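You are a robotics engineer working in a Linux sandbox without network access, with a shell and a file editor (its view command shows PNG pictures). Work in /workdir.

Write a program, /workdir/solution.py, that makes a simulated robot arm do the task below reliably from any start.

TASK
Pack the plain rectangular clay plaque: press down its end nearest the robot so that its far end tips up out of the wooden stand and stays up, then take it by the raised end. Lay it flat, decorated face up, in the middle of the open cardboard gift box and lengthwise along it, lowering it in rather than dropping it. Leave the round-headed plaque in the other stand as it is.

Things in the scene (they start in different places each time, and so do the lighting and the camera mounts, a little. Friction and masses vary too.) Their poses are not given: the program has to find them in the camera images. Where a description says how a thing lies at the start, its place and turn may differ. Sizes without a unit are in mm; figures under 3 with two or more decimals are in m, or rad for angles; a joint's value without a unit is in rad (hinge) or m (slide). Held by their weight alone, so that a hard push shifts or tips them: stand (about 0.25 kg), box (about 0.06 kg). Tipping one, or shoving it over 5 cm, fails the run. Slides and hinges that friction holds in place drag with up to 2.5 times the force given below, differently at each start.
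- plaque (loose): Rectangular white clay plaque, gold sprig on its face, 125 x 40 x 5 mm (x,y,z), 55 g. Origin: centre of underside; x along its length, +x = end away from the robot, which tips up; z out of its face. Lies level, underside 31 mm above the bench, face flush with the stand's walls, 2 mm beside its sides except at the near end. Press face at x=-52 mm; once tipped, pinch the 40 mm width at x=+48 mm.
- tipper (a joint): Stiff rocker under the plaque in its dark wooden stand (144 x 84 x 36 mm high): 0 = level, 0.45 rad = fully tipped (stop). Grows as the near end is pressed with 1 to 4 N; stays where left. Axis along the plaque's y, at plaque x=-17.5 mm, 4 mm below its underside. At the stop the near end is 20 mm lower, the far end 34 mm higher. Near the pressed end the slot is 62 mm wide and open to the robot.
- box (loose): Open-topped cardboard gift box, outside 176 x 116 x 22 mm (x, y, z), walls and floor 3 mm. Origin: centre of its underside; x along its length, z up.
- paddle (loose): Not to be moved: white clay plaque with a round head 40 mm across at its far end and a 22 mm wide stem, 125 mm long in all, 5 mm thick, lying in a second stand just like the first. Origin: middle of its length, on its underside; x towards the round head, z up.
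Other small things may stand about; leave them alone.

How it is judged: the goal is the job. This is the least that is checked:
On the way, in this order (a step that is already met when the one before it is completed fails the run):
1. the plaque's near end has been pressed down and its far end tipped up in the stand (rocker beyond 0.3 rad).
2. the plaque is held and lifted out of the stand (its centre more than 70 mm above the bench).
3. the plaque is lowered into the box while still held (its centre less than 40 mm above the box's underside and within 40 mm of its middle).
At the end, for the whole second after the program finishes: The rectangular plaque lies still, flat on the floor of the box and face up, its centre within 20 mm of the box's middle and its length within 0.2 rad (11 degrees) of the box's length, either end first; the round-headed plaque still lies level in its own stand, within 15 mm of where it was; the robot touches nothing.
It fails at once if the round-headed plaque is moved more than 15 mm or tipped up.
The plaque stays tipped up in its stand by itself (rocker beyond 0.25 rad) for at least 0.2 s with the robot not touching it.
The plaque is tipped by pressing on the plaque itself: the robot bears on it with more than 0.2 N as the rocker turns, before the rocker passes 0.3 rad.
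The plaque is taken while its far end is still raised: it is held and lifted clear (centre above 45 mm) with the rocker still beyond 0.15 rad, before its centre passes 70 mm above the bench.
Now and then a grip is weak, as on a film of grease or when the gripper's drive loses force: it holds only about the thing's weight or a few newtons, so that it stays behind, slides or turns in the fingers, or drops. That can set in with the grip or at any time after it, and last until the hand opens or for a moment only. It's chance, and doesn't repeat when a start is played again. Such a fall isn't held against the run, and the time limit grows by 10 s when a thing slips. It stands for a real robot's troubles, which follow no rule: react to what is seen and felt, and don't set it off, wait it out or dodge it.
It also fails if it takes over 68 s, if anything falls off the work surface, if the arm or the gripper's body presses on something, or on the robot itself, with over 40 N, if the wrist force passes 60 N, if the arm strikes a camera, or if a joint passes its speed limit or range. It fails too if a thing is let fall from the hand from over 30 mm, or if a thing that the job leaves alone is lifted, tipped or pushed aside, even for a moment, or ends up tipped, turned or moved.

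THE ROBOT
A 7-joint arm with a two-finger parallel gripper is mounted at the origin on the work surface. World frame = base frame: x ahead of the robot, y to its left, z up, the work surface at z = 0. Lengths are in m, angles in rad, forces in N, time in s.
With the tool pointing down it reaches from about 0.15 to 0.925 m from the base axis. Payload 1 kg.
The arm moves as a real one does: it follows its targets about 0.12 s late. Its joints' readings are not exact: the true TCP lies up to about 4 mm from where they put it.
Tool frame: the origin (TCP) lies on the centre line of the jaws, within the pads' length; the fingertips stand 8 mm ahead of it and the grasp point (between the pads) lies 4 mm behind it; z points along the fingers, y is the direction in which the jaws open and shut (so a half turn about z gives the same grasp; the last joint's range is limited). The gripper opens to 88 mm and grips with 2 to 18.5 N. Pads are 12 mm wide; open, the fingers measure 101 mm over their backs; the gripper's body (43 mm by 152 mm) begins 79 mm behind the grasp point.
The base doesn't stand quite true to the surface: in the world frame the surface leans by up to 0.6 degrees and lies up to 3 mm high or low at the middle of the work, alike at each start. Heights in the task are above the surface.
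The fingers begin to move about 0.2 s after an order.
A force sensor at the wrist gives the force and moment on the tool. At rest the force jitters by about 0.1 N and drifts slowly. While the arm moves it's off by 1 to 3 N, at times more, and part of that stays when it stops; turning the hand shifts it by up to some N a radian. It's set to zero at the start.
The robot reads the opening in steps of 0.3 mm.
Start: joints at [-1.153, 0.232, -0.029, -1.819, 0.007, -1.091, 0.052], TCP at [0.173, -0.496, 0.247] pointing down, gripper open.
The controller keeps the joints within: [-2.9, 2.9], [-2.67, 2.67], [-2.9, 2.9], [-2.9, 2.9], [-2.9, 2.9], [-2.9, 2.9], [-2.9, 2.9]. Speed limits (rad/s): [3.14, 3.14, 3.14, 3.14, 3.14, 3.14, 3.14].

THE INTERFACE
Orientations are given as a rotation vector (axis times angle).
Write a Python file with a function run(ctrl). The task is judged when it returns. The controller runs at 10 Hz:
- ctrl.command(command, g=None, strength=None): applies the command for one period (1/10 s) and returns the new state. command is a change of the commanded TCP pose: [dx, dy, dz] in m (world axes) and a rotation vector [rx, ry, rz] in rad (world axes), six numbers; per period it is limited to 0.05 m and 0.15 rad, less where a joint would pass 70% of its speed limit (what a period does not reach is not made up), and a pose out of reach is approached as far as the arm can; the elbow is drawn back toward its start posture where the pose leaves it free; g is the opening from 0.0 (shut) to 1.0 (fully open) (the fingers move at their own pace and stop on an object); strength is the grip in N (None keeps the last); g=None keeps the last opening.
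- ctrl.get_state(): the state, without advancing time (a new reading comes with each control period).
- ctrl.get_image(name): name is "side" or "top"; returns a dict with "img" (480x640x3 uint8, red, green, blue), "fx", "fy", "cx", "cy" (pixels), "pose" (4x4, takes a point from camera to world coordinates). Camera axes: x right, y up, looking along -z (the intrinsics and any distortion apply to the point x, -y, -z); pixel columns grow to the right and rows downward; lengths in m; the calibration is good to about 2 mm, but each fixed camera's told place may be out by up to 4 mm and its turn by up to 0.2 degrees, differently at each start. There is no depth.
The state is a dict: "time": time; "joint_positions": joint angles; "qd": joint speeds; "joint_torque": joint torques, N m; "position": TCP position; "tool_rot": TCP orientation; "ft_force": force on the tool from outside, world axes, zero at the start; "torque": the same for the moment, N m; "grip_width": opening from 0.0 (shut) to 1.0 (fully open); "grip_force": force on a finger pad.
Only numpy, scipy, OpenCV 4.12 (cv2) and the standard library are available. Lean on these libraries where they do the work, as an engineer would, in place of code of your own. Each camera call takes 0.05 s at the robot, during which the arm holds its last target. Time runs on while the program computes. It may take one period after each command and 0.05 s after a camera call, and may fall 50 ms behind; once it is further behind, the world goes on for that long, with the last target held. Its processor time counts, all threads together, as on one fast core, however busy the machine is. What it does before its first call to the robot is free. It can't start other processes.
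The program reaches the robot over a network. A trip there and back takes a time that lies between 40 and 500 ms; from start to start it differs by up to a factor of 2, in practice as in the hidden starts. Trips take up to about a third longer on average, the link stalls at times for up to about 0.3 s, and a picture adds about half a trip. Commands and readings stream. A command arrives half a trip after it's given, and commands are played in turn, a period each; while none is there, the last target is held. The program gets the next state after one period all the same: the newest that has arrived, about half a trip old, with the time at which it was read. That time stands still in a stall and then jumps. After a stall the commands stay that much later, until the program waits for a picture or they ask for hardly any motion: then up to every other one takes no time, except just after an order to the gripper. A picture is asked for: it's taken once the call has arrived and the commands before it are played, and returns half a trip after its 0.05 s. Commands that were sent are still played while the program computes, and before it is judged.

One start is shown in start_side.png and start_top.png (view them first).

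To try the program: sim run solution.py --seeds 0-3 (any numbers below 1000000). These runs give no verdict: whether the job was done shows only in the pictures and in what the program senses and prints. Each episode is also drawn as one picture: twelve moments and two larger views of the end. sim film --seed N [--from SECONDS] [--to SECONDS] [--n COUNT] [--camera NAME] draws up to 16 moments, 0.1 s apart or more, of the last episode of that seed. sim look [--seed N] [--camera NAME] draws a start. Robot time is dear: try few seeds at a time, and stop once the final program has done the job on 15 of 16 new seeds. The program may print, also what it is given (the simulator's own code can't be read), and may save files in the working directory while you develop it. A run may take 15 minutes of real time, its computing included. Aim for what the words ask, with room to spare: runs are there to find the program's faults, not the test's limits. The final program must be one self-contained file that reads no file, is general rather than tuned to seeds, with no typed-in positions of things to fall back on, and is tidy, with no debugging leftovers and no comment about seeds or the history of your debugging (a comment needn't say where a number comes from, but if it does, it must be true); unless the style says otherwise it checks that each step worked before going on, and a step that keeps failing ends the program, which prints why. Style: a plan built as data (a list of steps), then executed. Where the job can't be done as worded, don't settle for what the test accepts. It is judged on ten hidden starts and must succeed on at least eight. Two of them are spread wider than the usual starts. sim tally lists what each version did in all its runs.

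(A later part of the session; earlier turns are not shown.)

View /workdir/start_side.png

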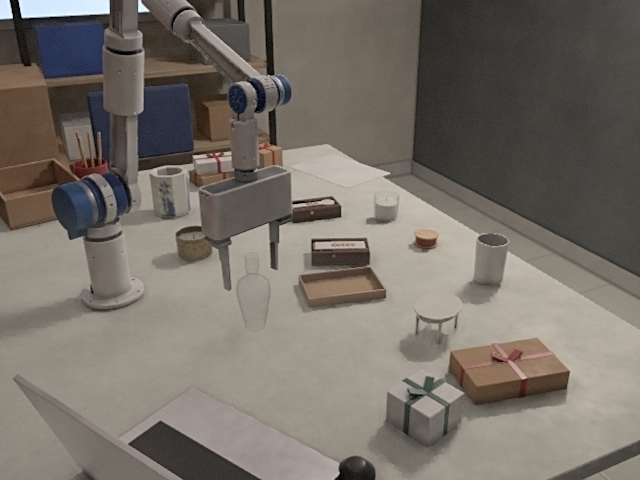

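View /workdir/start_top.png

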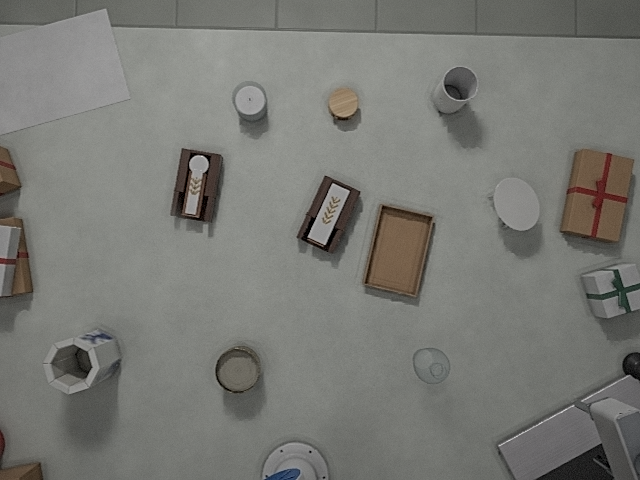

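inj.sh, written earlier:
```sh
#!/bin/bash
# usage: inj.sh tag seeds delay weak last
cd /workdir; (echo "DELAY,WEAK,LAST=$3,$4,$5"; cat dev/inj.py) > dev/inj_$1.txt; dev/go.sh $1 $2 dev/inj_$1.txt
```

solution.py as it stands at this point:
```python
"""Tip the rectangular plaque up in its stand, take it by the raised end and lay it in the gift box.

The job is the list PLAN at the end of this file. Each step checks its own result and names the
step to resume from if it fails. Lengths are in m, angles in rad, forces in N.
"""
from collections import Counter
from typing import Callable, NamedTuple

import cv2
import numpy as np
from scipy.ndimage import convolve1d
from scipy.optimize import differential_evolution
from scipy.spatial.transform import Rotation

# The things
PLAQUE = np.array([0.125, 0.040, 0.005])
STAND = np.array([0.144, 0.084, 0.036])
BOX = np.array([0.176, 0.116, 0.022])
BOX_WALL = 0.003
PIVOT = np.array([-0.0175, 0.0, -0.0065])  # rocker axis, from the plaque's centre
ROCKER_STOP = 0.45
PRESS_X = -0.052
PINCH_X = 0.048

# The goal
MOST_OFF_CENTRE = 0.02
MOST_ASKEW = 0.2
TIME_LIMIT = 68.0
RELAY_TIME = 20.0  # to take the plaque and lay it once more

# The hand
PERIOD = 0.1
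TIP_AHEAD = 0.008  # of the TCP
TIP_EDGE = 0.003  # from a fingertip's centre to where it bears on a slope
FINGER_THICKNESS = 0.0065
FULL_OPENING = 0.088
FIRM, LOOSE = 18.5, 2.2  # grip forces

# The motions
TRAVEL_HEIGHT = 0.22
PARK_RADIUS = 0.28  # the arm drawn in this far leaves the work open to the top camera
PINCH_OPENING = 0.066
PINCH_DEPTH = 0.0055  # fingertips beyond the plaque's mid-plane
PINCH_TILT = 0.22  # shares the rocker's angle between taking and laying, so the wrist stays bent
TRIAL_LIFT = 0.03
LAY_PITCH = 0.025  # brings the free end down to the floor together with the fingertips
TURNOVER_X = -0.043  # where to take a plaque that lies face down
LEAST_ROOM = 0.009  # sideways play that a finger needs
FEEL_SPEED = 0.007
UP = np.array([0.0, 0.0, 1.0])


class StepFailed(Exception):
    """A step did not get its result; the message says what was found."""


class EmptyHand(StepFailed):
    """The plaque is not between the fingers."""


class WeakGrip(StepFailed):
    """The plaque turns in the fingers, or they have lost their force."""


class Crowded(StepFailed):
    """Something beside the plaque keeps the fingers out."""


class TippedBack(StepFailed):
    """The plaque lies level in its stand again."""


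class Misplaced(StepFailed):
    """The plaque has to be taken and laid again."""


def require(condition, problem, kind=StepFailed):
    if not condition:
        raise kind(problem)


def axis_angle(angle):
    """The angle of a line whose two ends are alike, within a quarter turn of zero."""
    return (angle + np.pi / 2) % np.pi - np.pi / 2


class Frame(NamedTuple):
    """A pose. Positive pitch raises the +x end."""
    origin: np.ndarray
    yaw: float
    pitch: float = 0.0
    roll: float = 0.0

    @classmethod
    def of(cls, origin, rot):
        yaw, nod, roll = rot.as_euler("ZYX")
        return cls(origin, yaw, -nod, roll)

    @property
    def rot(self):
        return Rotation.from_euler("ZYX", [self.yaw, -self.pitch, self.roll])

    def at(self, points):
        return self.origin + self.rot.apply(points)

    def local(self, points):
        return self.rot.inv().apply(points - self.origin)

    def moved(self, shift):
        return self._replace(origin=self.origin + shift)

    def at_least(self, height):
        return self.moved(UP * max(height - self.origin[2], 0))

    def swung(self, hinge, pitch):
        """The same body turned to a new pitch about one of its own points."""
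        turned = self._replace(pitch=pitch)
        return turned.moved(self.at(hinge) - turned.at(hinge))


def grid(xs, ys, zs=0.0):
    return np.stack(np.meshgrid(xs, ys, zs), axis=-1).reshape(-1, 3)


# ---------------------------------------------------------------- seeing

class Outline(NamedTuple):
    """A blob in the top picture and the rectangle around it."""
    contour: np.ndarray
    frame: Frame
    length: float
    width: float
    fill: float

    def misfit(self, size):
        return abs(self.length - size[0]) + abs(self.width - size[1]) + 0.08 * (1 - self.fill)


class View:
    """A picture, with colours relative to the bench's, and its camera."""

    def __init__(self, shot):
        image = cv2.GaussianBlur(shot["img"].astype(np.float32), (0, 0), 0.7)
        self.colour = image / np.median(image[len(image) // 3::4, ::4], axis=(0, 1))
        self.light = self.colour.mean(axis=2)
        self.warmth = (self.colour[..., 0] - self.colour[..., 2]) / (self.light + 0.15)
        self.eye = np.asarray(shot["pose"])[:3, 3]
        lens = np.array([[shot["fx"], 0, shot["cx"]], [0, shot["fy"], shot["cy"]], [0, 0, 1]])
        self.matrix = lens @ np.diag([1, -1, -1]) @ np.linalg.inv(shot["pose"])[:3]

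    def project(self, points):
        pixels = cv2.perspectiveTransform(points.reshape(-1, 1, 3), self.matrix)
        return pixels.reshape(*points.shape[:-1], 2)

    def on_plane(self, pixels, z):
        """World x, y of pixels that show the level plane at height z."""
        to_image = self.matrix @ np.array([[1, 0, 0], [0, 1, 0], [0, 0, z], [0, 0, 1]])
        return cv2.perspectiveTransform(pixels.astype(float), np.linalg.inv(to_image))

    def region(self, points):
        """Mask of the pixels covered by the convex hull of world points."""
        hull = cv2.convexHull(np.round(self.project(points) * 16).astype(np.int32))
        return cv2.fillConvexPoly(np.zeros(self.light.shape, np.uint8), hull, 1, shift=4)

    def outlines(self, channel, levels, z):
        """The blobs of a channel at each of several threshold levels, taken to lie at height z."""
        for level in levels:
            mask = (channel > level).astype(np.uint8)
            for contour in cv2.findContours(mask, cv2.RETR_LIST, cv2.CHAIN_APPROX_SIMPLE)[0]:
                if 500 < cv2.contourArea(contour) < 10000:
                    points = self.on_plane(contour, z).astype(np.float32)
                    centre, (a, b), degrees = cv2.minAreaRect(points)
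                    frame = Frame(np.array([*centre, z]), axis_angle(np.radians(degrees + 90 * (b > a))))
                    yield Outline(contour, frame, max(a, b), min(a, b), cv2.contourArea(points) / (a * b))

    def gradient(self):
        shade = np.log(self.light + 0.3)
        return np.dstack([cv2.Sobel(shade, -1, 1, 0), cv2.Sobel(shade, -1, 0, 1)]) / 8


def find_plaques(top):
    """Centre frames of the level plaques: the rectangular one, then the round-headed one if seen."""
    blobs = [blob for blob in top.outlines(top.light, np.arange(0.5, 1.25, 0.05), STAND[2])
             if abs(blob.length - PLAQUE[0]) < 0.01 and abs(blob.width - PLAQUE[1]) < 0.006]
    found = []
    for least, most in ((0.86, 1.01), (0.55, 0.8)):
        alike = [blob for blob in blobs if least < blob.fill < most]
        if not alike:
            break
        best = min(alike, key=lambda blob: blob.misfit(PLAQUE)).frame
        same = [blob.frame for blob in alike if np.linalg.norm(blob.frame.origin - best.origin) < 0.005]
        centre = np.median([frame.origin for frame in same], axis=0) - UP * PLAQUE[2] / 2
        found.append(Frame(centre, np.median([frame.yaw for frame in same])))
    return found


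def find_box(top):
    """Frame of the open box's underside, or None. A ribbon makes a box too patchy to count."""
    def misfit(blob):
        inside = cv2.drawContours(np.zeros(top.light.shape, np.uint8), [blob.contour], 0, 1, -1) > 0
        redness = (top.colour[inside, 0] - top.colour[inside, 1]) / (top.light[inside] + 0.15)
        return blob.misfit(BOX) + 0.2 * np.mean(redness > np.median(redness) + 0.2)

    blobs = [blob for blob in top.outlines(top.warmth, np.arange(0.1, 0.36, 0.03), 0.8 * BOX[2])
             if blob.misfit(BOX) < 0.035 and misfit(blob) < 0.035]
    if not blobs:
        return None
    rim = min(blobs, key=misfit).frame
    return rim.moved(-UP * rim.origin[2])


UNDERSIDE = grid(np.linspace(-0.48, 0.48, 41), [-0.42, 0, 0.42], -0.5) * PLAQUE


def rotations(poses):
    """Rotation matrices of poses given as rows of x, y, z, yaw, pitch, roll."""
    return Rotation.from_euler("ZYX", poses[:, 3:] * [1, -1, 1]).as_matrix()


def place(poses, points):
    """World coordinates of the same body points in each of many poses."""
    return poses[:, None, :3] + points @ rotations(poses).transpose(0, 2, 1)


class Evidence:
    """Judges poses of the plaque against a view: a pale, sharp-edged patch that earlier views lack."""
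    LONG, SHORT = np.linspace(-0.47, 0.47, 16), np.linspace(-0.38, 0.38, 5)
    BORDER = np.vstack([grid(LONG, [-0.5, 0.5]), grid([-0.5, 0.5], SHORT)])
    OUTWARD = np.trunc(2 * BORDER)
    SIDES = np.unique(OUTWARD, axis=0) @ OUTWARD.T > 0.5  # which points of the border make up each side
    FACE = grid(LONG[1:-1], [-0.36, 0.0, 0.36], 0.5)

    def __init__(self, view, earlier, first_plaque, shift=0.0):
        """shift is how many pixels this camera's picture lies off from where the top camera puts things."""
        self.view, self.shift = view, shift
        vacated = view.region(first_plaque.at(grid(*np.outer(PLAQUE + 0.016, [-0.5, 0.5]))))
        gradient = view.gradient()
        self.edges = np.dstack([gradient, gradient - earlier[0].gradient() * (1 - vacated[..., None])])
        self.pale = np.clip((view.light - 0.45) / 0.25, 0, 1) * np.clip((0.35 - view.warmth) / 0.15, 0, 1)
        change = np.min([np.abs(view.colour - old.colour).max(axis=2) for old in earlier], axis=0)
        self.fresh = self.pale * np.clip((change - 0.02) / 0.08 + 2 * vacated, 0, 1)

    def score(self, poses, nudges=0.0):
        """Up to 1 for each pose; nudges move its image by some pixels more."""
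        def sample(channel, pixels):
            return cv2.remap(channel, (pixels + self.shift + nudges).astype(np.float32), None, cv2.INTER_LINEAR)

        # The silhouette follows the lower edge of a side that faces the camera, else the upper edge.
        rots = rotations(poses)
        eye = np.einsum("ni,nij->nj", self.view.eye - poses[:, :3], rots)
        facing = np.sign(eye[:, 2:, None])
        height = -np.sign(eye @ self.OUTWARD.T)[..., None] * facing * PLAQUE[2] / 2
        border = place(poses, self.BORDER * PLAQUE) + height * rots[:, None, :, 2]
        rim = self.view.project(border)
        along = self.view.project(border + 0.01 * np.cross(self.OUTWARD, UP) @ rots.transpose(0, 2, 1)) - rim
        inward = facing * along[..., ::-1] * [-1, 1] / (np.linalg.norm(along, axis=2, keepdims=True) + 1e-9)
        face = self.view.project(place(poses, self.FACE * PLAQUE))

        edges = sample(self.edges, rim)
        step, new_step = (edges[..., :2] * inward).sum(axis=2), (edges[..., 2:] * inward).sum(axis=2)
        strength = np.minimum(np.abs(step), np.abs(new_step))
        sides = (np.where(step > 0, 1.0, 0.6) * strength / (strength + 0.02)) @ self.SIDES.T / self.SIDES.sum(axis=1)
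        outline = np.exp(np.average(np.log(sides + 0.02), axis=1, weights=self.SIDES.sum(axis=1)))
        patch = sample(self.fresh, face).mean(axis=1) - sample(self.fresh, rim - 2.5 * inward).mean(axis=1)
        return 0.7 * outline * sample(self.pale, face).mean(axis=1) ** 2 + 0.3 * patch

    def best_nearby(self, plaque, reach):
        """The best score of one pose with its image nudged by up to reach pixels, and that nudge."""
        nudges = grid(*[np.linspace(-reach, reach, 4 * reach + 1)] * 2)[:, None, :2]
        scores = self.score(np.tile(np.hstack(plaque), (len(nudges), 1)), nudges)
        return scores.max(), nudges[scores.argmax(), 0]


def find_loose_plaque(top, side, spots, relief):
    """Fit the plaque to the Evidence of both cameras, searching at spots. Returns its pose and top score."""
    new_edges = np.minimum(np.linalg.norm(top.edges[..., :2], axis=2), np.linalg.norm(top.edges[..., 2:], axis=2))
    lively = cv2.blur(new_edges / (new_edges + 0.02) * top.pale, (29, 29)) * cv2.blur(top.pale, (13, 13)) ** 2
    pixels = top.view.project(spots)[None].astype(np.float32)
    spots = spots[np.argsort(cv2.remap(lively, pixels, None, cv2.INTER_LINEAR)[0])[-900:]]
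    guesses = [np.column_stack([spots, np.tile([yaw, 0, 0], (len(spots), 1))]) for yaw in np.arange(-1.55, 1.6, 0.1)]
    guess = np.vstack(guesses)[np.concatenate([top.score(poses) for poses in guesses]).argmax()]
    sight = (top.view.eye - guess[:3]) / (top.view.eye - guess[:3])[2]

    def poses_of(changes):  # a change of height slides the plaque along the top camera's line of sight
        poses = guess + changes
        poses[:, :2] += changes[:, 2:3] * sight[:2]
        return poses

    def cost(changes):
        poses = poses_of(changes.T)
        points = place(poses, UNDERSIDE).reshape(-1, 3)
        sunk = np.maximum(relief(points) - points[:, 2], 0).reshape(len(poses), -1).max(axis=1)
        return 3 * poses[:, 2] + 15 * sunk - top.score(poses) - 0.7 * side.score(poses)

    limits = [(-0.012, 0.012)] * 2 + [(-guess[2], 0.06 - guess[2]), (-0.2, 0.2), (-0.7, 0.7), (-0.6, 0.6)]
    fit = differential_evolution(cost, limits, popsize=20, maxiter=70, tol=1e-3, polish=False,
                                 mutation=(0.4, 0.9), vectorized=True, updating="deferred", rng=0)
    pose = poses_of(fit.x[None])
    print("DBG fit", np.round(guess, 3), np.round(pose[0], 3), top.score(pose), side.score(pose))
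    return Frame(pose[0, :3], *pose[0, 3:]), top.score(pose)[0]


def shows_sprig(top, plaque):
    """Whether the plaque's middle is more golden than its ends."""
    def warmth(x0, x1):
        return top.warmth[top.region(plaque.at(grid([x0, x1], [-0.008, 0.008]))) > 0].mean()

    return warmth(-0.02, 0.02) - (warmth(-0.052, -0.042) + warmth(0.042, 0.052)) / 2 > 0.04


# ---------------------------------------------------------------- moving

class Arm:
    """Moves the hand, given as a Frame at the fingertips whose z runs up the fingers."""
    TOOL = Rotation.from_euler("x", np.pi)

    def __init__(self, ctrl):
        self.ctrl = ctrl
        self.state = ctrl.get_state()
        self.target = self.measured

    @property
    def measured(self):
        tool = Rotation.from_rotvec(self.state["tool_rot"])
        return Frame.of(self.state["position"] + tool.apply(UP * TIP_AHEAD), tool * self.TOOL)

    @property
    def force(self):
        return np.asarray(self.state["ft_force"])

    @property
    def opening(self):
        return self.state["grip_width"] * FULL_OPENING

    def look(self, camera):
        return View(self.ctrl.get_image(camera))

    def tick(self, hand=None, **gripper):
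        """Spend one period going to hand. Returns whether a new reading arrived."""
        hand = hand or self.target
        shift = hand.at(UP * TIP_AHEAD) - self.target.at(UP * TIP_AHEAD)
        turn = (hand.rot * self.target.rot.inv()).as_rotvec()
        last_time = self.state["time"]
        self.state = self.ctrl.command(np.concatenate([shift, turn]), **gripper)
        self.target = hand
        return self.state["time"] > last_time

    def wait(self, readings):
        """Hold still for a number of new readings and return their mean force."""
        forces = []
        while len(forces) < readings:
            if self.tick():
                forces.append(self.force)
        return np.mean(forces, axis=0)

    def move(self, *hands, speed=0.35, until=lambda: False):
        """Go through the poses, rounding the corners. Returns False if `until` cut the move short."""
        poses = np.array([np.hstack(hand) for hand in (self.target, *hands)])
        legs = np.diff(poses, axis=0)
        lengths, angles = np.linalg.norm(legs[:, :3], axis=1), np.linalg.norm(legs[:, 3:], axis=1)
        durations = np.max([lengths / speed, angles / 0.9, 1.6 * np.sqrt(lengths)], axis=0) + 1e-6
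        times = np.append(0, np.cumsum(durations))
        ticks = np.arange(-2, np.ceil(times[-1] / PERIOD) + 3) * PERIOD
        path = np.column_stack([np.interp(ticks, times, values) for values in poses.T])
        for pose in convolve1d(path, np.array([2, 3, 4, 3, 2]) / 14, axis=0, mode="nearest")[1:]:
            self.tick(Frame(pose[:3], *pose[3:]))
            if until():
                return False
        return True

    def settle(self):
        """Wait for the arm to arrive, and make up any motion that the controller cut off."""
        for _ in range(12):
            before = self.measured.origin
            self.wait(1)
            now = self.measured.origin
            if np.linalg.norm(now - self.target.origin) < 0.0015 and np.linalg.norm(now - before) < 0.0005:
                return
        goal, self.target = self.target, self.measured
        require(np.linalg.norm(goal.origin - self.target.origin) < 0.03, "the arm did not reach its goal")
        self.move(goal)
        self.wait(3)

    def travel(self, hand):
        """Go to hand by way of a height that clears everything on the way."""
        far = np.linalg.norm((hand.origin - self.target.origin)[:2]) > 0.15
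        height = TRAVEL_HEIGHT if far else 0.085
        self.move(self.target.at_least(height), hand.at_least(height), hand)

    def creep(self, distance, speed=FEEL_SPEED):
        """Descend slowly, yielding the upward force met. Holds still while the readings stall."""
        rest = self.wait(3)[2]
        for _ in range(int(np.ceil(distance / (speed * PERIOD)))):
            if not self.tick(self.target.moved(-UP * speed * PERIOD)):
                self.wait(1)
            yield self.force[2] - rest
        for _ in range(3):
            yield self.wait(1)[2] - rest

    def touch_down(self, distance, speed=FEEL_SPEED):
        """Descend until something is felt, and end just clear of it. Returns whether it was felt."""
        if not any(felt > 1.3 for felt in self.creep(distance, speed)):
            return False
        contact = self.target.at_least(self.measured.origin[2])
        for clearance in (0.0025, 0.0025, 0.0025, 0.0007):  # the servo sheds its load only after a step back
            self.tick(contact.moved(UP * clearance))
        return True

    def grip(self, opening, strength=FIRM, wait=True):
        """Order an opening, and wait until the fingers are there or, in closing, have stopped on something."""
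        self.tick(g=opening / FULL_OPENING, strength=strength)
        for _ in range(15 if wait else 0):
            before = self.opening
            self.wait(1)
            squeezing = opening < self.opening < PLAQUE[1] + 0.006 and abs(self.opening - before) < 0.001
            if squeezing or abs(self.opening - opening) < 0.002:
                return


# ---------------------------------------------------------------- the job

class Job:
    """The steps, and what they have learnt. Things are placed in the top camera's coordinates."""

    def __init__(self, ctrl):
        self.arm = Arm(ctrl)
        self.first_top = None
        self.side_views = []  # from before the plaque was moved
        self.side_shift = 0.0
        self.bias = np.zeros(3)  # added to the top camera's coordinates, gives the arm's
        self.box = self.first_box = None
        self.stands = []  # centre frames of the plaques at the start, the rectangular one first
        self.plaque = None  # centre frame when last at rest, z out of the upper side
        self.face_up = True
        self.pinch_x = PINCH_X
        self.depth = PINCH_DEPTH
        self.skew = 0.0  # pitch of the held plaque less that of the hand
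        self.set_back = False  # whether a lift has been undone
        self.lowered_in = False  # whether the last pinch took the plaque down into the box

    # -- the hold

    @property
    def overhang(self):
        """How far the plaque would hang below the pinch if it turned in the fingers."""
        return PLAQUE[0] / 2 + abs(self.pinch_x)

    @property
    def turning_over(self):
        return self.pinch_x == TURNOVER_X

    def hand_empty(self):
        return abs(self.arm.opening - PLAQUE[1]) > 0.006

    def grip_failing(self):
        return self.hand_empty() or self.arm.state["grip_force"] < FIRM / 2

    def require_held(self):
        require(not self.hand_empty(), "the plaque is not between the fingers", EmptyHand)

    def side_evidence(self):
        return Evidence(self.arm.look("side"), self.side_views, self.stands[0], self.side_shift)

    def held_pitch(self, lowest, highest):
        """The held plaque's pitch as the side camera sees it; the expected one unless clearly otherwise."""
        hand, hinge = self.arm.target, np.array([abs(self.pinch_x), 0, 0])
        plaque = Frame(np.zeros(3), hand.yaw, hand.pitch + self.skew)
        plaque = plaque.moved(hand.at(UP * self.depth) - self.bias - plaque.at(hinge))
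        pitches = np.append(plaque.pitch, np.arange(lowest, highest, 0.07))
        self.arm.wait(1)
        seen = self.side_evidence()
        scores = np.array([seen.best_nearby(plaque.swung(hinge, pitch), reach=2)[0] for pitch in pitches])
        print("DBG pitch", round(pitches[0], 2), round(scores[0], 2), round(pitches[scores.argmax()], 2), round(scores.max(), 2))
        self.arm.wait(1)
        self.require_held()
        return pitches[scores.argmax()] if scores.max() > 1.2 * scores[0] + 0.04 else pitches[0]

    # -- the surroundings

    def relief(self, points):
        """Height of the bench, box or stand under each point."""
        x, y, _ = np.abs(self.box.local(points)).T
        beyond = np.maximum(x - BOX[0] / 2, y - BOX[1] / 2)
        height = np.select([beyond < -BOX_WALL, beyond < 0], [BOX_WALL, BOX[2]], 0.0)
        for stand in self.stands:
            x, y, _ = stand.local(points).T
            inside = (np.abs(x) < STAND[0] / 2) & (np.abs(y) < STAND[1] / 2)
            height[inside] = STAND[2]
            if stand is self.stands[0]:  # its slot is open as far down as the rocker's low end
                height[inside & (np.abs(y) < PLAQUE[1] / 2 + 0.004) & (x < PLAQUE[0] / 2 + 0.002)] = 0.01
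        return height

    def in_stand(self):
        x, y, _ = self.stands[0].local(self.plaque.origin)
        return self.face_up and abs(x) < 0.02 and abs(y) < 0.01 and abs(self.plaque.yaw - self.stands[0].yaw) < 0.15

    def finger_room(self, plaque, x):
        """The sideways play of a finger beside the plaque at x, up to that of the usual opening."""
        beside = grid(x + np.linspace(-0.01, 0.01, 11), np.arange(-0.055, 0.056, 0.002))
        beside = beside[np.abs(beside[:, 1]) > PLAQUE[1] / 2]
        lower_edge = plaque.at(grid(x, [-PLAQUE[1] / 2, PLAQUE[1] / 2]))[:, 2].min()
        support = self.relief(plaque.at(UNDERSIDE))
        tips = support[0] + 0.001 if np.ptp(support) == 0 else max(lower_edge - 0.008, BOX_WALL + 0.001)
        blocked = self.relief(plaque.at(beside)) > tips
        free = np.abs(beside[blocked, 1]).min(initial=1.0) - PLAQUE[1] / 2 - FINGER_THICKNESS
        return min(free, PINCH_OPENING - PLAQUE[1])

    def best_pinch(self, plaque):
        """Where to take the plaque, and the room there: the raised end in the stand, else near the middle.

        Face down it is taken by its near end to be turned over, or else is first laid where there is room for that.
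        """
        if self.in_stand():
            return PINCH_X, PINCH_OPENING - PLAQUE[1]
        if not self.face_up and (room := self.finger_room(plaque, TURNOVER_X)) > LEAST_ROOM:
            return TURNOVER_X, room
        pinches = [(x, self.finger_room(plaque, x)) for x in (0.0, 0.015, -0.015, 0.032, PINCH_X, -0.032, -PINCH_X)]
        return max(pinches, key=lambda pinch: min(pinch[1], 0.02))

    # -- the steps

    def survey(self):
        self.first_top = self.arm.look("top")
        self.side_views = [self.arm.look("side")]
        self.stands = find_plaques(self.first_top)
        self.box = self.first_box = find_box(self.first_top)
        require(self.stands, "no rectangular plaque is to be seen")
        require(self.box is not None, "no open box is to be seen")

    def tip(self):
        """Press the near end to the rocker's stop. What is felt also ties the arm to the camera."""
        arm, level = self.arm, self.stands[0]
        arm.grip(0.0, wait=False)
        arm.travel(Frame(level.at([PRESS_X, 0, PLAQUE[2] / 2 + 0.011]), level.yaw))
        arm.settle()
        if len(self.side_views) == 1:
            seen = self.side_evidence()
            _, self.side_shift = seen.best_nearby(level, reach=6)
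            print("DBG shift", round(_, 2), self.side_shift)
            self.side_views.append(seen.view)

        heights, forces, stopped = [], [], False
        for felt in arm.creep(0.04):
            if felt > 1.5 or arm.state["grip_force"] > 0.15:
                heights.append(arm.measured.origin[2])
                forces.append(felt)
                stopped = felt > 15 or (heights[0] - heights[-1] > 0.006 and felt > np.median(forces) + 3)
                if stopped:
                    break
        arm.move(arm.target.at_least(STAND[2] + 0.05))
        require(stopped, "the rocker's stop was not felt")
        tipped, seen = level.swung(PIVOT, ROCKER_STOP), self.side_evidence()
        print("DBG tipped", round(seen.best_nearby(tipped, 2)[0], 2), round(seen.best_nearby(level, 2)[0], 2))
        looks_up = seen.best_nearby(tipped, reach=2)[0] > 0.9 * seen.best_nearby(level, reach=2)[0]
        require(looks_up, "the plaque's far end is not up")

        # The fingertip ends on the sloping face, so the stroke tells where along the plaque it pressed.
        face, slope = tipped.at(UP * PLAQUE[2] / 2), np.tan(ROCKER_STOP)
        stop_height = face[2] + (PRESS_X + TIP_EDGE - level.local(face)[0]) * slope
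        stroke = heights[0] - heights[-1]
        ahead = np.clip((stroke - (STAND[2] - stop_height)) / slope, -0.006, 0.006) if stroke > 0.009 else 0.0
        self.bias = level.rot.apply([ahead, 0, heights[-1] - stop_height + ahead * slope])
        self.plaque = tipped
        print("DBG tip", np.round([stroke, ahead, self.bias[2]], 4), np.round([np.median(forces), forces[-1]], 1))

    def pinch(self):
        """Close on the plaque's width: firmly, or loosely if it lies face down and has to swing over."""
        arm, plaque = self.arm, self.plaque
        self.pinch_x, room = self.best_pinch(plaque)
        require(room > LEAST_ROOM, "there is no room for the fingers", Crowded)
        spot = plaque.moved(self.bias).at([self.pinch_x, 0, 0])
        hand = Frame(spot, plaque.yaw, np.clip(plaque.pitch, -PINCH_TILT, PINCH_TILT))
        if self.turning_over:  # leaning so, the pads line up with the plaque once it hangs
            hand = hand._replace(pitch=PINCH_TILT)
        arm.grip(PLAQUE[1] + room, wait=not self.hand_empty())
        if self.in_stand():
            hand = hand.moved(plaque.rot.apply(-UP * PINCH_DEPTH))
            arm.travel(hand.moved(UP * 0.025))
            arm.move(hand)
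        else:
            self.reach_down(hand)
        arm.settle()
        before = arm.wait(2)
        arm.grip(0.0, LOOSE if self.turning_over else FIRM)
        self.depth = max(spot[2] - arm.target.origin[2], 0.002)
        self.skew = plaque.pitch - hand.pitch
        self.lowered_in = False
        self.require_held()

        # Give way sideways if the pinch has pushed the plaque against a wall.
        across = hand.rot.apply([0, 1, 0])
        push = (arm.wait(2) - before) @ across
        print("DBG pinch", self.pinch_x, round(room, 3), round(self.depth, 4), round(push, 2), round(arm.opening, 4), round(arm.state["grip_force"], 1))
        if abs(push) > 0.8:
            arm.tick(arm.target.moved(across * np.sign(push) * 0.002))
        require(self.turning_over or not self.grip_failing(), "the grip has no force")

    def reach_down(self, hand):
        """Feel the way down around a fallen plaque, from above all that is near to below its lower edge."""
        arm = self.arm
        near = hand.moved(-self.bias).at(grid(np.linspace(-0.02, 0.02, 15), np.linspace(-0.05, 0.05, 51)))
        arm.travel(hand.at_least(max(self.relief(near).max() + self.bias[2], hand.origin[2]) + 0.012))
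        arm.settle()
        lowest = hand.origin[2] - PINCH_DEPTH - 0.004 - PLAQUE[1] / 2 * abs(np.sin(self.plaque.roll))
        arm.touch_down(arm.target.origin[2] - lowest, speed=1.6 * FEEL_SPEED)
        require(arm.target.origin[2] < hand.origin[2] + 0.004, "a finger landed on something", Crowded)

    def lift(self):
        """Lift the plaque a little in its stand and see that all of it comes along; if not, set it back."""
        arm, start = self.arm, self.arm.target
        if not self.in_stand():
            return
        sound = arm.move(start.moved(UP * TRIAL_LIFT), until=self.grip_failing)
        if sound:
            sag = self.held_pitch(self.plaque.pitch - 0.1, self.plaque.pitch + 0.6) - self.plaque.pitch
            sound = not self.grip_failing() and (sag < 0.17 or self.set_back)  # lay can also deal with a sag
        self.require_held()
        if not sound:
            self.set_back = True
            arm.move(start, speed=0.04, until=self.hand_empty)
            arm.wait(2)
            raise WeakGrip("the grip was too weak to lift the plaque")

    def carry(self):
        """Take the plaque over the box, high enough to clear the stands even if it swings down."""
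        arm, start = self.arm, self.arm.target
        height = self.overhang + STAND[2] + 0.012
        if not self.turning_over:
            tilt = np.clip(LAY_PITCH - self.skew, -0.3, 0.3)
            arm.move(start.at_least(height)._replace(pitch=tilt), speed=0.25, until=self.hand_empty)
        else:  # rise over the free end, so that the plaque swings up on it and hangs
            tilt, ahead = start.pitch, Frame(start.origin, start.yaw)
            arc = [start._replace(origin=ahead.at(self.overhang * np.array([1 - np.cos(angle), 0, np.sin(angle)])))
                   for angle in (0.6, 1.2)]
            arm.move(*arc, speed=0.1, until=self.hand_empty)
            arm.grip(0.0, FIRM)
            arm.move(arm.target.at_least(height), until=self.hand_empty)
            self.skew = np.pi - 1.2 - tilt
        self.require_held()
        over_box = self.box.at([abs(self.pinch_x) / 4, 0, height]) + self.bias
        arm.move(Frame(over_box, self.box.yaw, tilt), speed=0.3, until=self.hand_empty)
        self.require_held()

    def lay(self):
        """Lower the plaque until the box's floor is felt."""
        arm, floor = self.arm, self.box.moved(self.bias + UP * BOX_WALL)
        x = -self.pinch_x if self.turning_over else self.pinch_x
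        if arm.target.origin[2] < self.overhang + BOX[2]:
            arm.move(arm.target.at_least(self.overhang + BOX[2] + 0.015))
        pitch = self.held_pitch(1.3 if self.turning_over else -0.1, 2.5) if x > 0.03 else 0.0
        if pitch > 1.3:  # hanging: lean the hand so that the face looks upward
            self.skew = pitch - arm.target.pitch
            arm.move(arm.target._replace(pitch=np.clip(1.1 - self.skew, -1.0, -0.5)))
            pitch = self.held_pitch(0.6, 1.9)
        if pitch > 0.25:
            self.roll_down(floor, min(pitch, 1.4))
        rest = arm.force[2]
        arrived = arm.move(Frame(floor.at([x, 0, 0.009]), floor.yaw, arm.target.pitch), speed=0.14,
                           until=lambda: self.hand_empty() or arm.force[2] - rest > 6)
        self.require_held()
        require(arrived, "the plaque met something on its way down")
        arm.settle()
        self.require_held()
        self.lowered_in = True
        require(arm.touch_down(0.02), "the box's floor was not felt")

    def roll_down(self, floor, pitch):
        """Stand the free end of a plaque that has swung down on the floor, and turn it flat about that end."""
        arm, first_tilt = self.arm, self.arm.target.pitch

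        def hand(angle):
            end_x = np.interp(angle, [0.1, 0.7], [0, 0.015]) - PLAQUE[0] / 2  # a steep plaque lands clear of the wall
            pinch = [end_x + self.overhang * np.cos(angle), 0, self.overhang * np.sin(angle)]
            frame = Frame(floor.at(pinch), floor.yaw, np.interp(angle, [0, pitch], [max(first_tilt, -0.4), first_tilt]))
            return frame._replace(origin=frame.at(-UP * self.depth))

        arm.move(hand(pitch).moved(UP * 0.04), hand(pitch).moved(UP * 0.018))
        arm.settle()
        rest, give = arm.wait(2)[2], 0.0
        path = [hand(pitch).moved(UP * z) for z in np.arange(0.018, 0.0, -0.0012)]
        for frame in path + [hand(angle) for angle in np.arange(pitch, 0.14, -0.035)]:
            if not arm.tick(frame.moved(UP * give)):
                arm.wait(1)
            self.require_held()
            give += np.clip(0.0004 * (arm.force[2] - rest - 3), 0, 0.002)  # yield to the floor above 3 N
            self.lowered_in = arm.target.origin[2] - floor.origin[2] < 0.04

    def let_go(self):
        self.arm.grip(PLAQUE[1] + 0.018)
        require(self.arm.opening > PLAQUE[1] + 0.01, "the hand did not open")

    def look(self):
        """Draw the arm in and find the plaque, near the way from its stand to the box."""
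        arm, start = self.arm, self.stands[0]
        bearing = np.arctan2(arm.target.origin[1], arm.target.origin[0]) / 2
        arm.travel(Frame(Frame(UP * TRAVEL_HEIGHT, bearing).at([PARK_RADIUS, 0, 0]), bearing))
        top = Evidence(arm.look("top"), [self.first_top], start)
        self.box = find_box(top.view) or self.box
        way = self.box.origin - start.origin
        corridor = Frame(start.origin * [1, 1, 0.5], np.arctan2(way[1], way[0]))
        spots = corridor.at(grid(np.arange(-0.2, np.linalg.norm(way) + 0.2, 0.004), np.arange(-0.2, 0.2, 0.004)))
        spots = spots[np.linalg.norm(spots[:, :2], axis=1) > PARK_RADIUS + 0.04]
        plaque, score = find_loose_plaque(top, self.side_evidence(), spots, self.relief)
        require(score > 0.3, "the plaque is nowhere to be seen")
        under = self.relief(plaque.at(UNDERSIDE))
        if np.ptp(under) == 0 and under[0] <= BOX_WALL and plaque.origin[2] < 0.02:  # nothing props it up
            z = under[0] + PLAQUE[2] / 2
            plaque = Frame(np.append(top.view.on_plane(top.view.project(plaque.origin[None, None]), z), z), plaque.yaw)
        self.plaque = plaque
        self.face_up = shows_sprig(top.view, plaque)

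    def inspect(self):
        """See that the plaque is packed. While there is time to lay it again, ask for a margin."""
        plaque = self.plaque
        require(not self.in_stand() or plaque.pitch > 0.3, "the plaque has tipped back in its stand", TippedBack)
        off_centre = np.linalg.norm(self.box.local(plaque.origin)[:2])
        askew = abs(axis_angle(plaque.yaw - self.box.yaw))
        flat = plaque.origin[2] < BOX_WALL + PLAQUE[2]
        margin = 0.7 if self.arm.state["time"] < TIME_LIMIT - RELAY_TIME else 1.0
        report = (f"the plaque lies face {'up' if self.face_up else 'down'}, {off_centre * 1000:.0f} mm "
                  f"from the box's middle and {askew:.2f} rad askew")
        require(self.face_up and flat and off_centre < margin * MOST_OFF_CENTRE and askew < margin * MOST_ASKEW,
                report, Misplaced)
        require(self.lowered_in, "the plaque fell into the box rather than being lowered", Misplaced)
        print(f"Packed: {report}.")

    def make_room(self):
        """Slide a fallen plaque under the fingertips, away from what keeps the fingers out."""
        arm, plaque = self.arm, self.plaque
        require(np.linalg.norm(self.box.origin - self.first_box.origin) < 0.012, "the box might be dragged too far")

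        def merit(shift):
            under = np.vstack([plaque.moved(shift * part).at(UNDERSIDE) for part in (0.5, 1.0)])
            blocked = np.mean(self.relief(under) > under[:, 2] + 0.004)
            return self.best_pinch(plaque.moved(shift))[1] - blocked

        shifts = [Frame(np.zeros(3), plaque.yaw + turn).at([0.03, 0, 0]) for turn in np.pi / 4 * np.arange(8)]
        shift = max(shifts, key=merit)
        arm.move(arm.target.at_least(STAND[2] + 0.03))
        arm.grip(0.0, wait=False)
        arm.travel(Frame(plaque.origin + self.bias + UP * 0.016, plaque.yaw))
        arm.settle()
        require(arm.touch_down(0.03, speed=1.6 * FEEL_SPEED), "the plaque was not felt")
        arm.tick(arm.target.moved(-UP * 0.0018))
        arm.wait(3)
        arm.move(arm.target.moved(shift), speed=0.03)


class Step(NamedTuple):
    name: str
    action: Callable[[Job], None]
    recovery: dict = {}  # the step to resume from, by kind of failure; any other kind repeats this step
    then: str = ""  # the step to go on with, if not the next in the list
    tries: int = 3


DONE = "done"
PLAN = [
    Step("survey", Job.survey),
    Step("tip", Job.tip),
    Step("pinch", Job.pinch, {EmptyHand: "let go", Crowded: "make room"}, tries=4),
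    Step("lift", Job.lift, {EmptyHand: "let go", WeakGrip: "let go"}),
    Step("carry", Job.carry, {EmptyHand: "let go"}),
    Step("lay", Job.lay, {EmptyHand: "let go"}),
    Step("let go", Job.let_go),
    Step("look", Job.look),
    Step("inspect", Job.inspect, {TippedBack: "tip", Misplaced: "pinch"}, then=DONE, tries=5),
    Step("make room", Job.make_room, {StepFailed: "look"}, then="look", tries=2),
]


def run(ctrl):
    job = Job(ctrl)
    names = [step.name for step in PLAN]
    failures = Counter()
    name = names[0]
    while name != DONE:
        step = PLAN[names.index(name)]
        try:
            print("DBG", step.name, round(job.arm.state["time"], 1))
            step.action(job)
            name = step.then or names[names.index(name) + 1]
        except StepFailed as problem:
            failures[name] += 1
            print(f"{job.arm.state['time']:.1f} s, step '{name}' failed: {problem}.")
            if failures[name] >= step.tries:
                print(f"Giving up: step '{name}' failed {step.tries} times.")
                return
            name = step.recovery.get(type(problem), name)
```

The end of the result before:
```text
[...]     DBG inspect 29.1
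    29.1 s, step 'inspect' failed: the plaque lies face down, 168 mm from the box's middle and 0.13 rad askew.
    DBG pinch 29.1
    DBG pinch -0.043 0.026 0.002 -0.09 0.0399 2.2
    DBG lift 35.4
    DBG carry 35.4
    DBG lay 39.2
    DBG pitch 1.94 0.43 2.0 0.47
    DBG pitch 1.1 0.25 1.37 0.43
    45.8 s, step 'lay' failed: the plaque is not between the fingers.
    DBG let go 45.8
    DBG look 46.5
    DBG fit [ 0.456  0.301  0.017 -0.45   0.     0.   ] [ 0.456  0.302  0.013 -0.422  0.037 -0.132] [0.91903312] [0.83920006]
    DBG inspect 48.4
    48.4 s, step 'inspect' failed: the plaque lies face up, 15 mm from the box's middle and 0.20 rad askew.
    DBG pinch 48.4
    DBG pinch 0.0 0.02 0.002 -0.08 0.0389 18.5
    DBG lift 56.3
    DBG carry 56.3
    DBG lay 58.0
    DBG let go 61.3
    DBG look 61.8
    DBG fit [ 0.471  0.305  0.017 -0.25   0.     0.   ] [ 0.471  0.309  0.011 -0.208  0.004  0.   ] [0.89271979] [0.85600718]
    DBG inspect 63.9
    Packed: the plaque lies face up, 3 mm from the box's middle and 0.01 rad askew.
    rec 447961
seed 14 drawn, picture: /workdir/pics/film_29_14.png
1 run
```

```bash
cd /workdir; python3 - <<'E'
s=open('solution.py').read()
def rep(a,b):
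    global s
    assert s.count(a)==1,(s.count(a),a)
    s=s.replace(a,b)
rep('''        if not self.face_up and (room := self.finger_room(plaque, TURNOVER_X)) > LEAST_ROOM:
            return TURNOVER_X, room
''','''        near_end = plaque.at([TURNOVER_X, 0, 0])[None]
        if not self.face_up and near_end[0, 2] - self.relief(near_end)[0] > 0.012:
            if (room := self.finger_room(plaque, TURNOVER_X)) > LEAST_ROOM:
                return TURNOVER_X, room
''')
rep("Face down it is taken by its near end to be turned over, or else is first laid where there is room for that.",
    "Face down it is taken by its near end to be turned over, if that end is propped up for a deep pinch.")
rep('''        if self.turning_over:  # leaning so, the pads line up with the plaque once it hangs
            hand = hand._replace(pitch=PINCH_TILT)
''','''        if self.turning_over:
            hand = hand._replace(pitch=0.0)
''')
rep('''        rest = arm.force[2]
        arrived = arm.move(Frame(floor.at([x, 0, 0.009]), floor.yaw, arm.target.pitch), speed=0.14,
                           until=lambda: self.hand_empty() or arm.force[2] - rest > 6)
''','''        goal = Frame(floor.at([x, 0, 0.009]), floor.yaw, arm.target.pitch)
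        if not (self.face_up or self.turning_over):
            propped = Frame(floor.at(PROPPED_CENTRE), floor.yaw, PROPPED_PITCH)
            tilt = np.clip(PROPPED_PITCH - self.skew, -0.4, 0.0)
            goal = Frame(propped.at([x, 0, 0.012 - self.depth]), floor.yaw, tilt).at_least(goal.origin[2])
        rest = arm.force[2]
        arrived = arm.move(goal, speed=0.14, until=lambda: self.hand_empty() or arm.force[2] - rest > 6)
''')
rep('''"""Lower the plaque until the box's floor is felt."""''','''"""Lower the plaque until the box's floor is felt. Face down, it is propped on the rim to be turned over."""''')
rep("LEAST_ROOM =","PROPPED_CENTRE, PROPPED_PITCH = [-0.064, 0.0, 0.017], -0.22  # from the box's floor: near end out over the rim\nLEAST_ROOM =")
open('solution.py','w').write(s)
E
dev/inj.sh y 8 2.7 2 99 0.1 & dev/inj.sh z 13 3.2 2.8 0.5 & dev/inj.sh aa 15 2.2 2.6 0.6; wait
```

```text
seed 13: ran (30.15 s, 0.78 s of it while the program computed)
  peaks (forces smoothed over 0.04 s; joint_speed as a share of its limit): {'wrist_N': 9.92, 'joint_speed': 0.42}
  printed:
    DBG survey 0.0
    DBG tip 0.0
    DBG shift 0.82 [-3.5  1. ]
    DBG tipped 0.69 0.25
    DBG tip [ 0.0143  0.0002 -0.0007] [4.4 8.4]
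    DBG pinch 8.9
    DBG pinch 0.048 0.026 0.005 -0.17 0.0396 18.5
    DBG lift 12.1
    DBG pitch 0.45 0.46 0.42 0.47
    DBG carry 13.2
    INJECT 15.1 [0.553 0.091 0.167]
    DBG lay 15.4
    DBG pitch 0.02 0.21 1.44 0.54
    DBG pitch 1.1 0.58 1.09 0.58
    DBG let go 25.5
    DBG look 26.0
    DBG fit [0.518 0.147 0.017 0.15  0.    0.   ] [ 0.518  0.149  0.007  0.172  0.016 -0.032] [0.84911848] [0.85180996]
    DBG inspect 28.1
    Packed: the plaque lies face up, 2 mm from the box's middle and 0.02 rad askew.
    rec 450802
seed 13 drawn, picture: /workdir/pics/film_32_13.png
1 run
seed 15: ran (33.42 s, 0.83 s of it while the program computed)
  peaks (forces smoothed over 0.04 s; joint_speed as a share of its limit): {'wrist_N': 10.15, 'joint_speed': 0.3}
  printed:
    DBG survey 0.0
    DBG tip 0.0
    DBG shift 0.8 [1.  1.5]
    DBG tipped 0.55 0.07
    DBG tip [0.0151 0.0018 0.0003] [4.4 8.9]
    DBG pinch 9.7
    DBG pinch 0.048 0.026 0.005 -0.08 0.0396 18.4
    DBG lift 13.0
    DBG pitch 0.45 0.5 0.49 0.51
    DBG carry 14.2
    INJECT 15.0 [0.519 0.195 0.151]
    DBG lay 17.3
    DBG pitch 0.02 0.15 1.79 0.57
    DBG pitch 1.1 0.26 1.72 0.35
    DBG let go 28.4
    DBG look 28.9
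    DBG fit [ 0.467 -0.317  0.017  0.15   0.     0.   ] [ 0.469 -0.322  0.006  0.182  0.002  0.006] [0.80949936] [0.83812277]
    DBG inspect 31.1
    Packed: the plaque lies face up, 3 mm from the box's middle and 0.00 rad askew.
    rec 422811
seed 15 drawn, picture: /workdir/pics/film_33_15.png
1 run
seed 8: ran (61.26 s, 1.89 s of it while the program computed)
  peaks (forces smoothed over 0.04 s; joint_speed as a share of its limit): {'wrist_N': 12.47, 'joint_speed': 0.42}
  printed:
    DBG survey 0.0
    DBG tip 0.0
    DBG shift 0.79 [-2.  3.]
    DBG tipped 0.85 0.4
    DBG tip [0.0152 0.0021 0.0005] [4.  7.4]
    DBG pinch 9.9
    DBG pinch 0.048 0.026 0.005 0.52 0.0396 18.4
    DBG lift 13.2
    DBG pitch 0.45 0.7 0.49 0.71
    DBG carry 14.4
    INJECT 15.7 [0.536 0.32  0.166]
    16.4 s, step 'carry' failed: the plaque is not between the fingers.
    DBG let go 16.4
    DBG look 17.1
    DBG fit [0.545 0.165 0.017 0.55  0.    0.   ] [ 0.55   0.168  0.005  0.504 -0.    -0.131] [0.47737059] [0.27824944]
    DBG inspect 18.7
    18.7 s, step 'inspect' failed: the plaque lies face down, 315 mm from the box's middle and 0.63 rad askew.
    DBG pinch 18.7
    DBG pinch 0.0 0.026 0.002 0.42 0.0389 18.5
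    DBG lift 25.5
    DBG carry 25.5
    DBG lay 28.0
    DBG let go 32.5
    DBG look 33.0
    DBG fit [ 0.39  -0.124  0.017 -0.05   0.     0.   ] [ 0.393 -0.125  0.021 -0.111 -0.181 -0.029] [0.79495054] [0.69362761]
    DBG inspect 34.6
    34.6 s, step 'inspect' failed: the plaque lies face down, 61 mm from the box's middle and 0.01 rad askew.
    DBG pinch 34.6
    DBG pinch -0.043 0.026 0.0104 0.13 0.0399 2.2
    DBG lift 41.0
    DBG carry 41.0
    DBG lay 44.5
    DBG pitch 1.94 0.19 2.28 0.34
    DBG pitch 1.28 0.37 1.3 0.37
    DBG let go 56.5
    DBG look 57.0
    DBG fit [ 0.448 -0.134  0.017 -0.15   0.     0.   ] [ 0.45  -0.135  0.009 -0.122 -0.003 -0.02 ] [0.89173764] [0.82352075]
    DBG inspect 59.0
    Packed: the plaque lies face up, 5 mm from the box's middle and 0.00 rad askew.
    rec 448516
seed 8 drawn, picture: /workdir/pics/film_31_8.png
1 run
```

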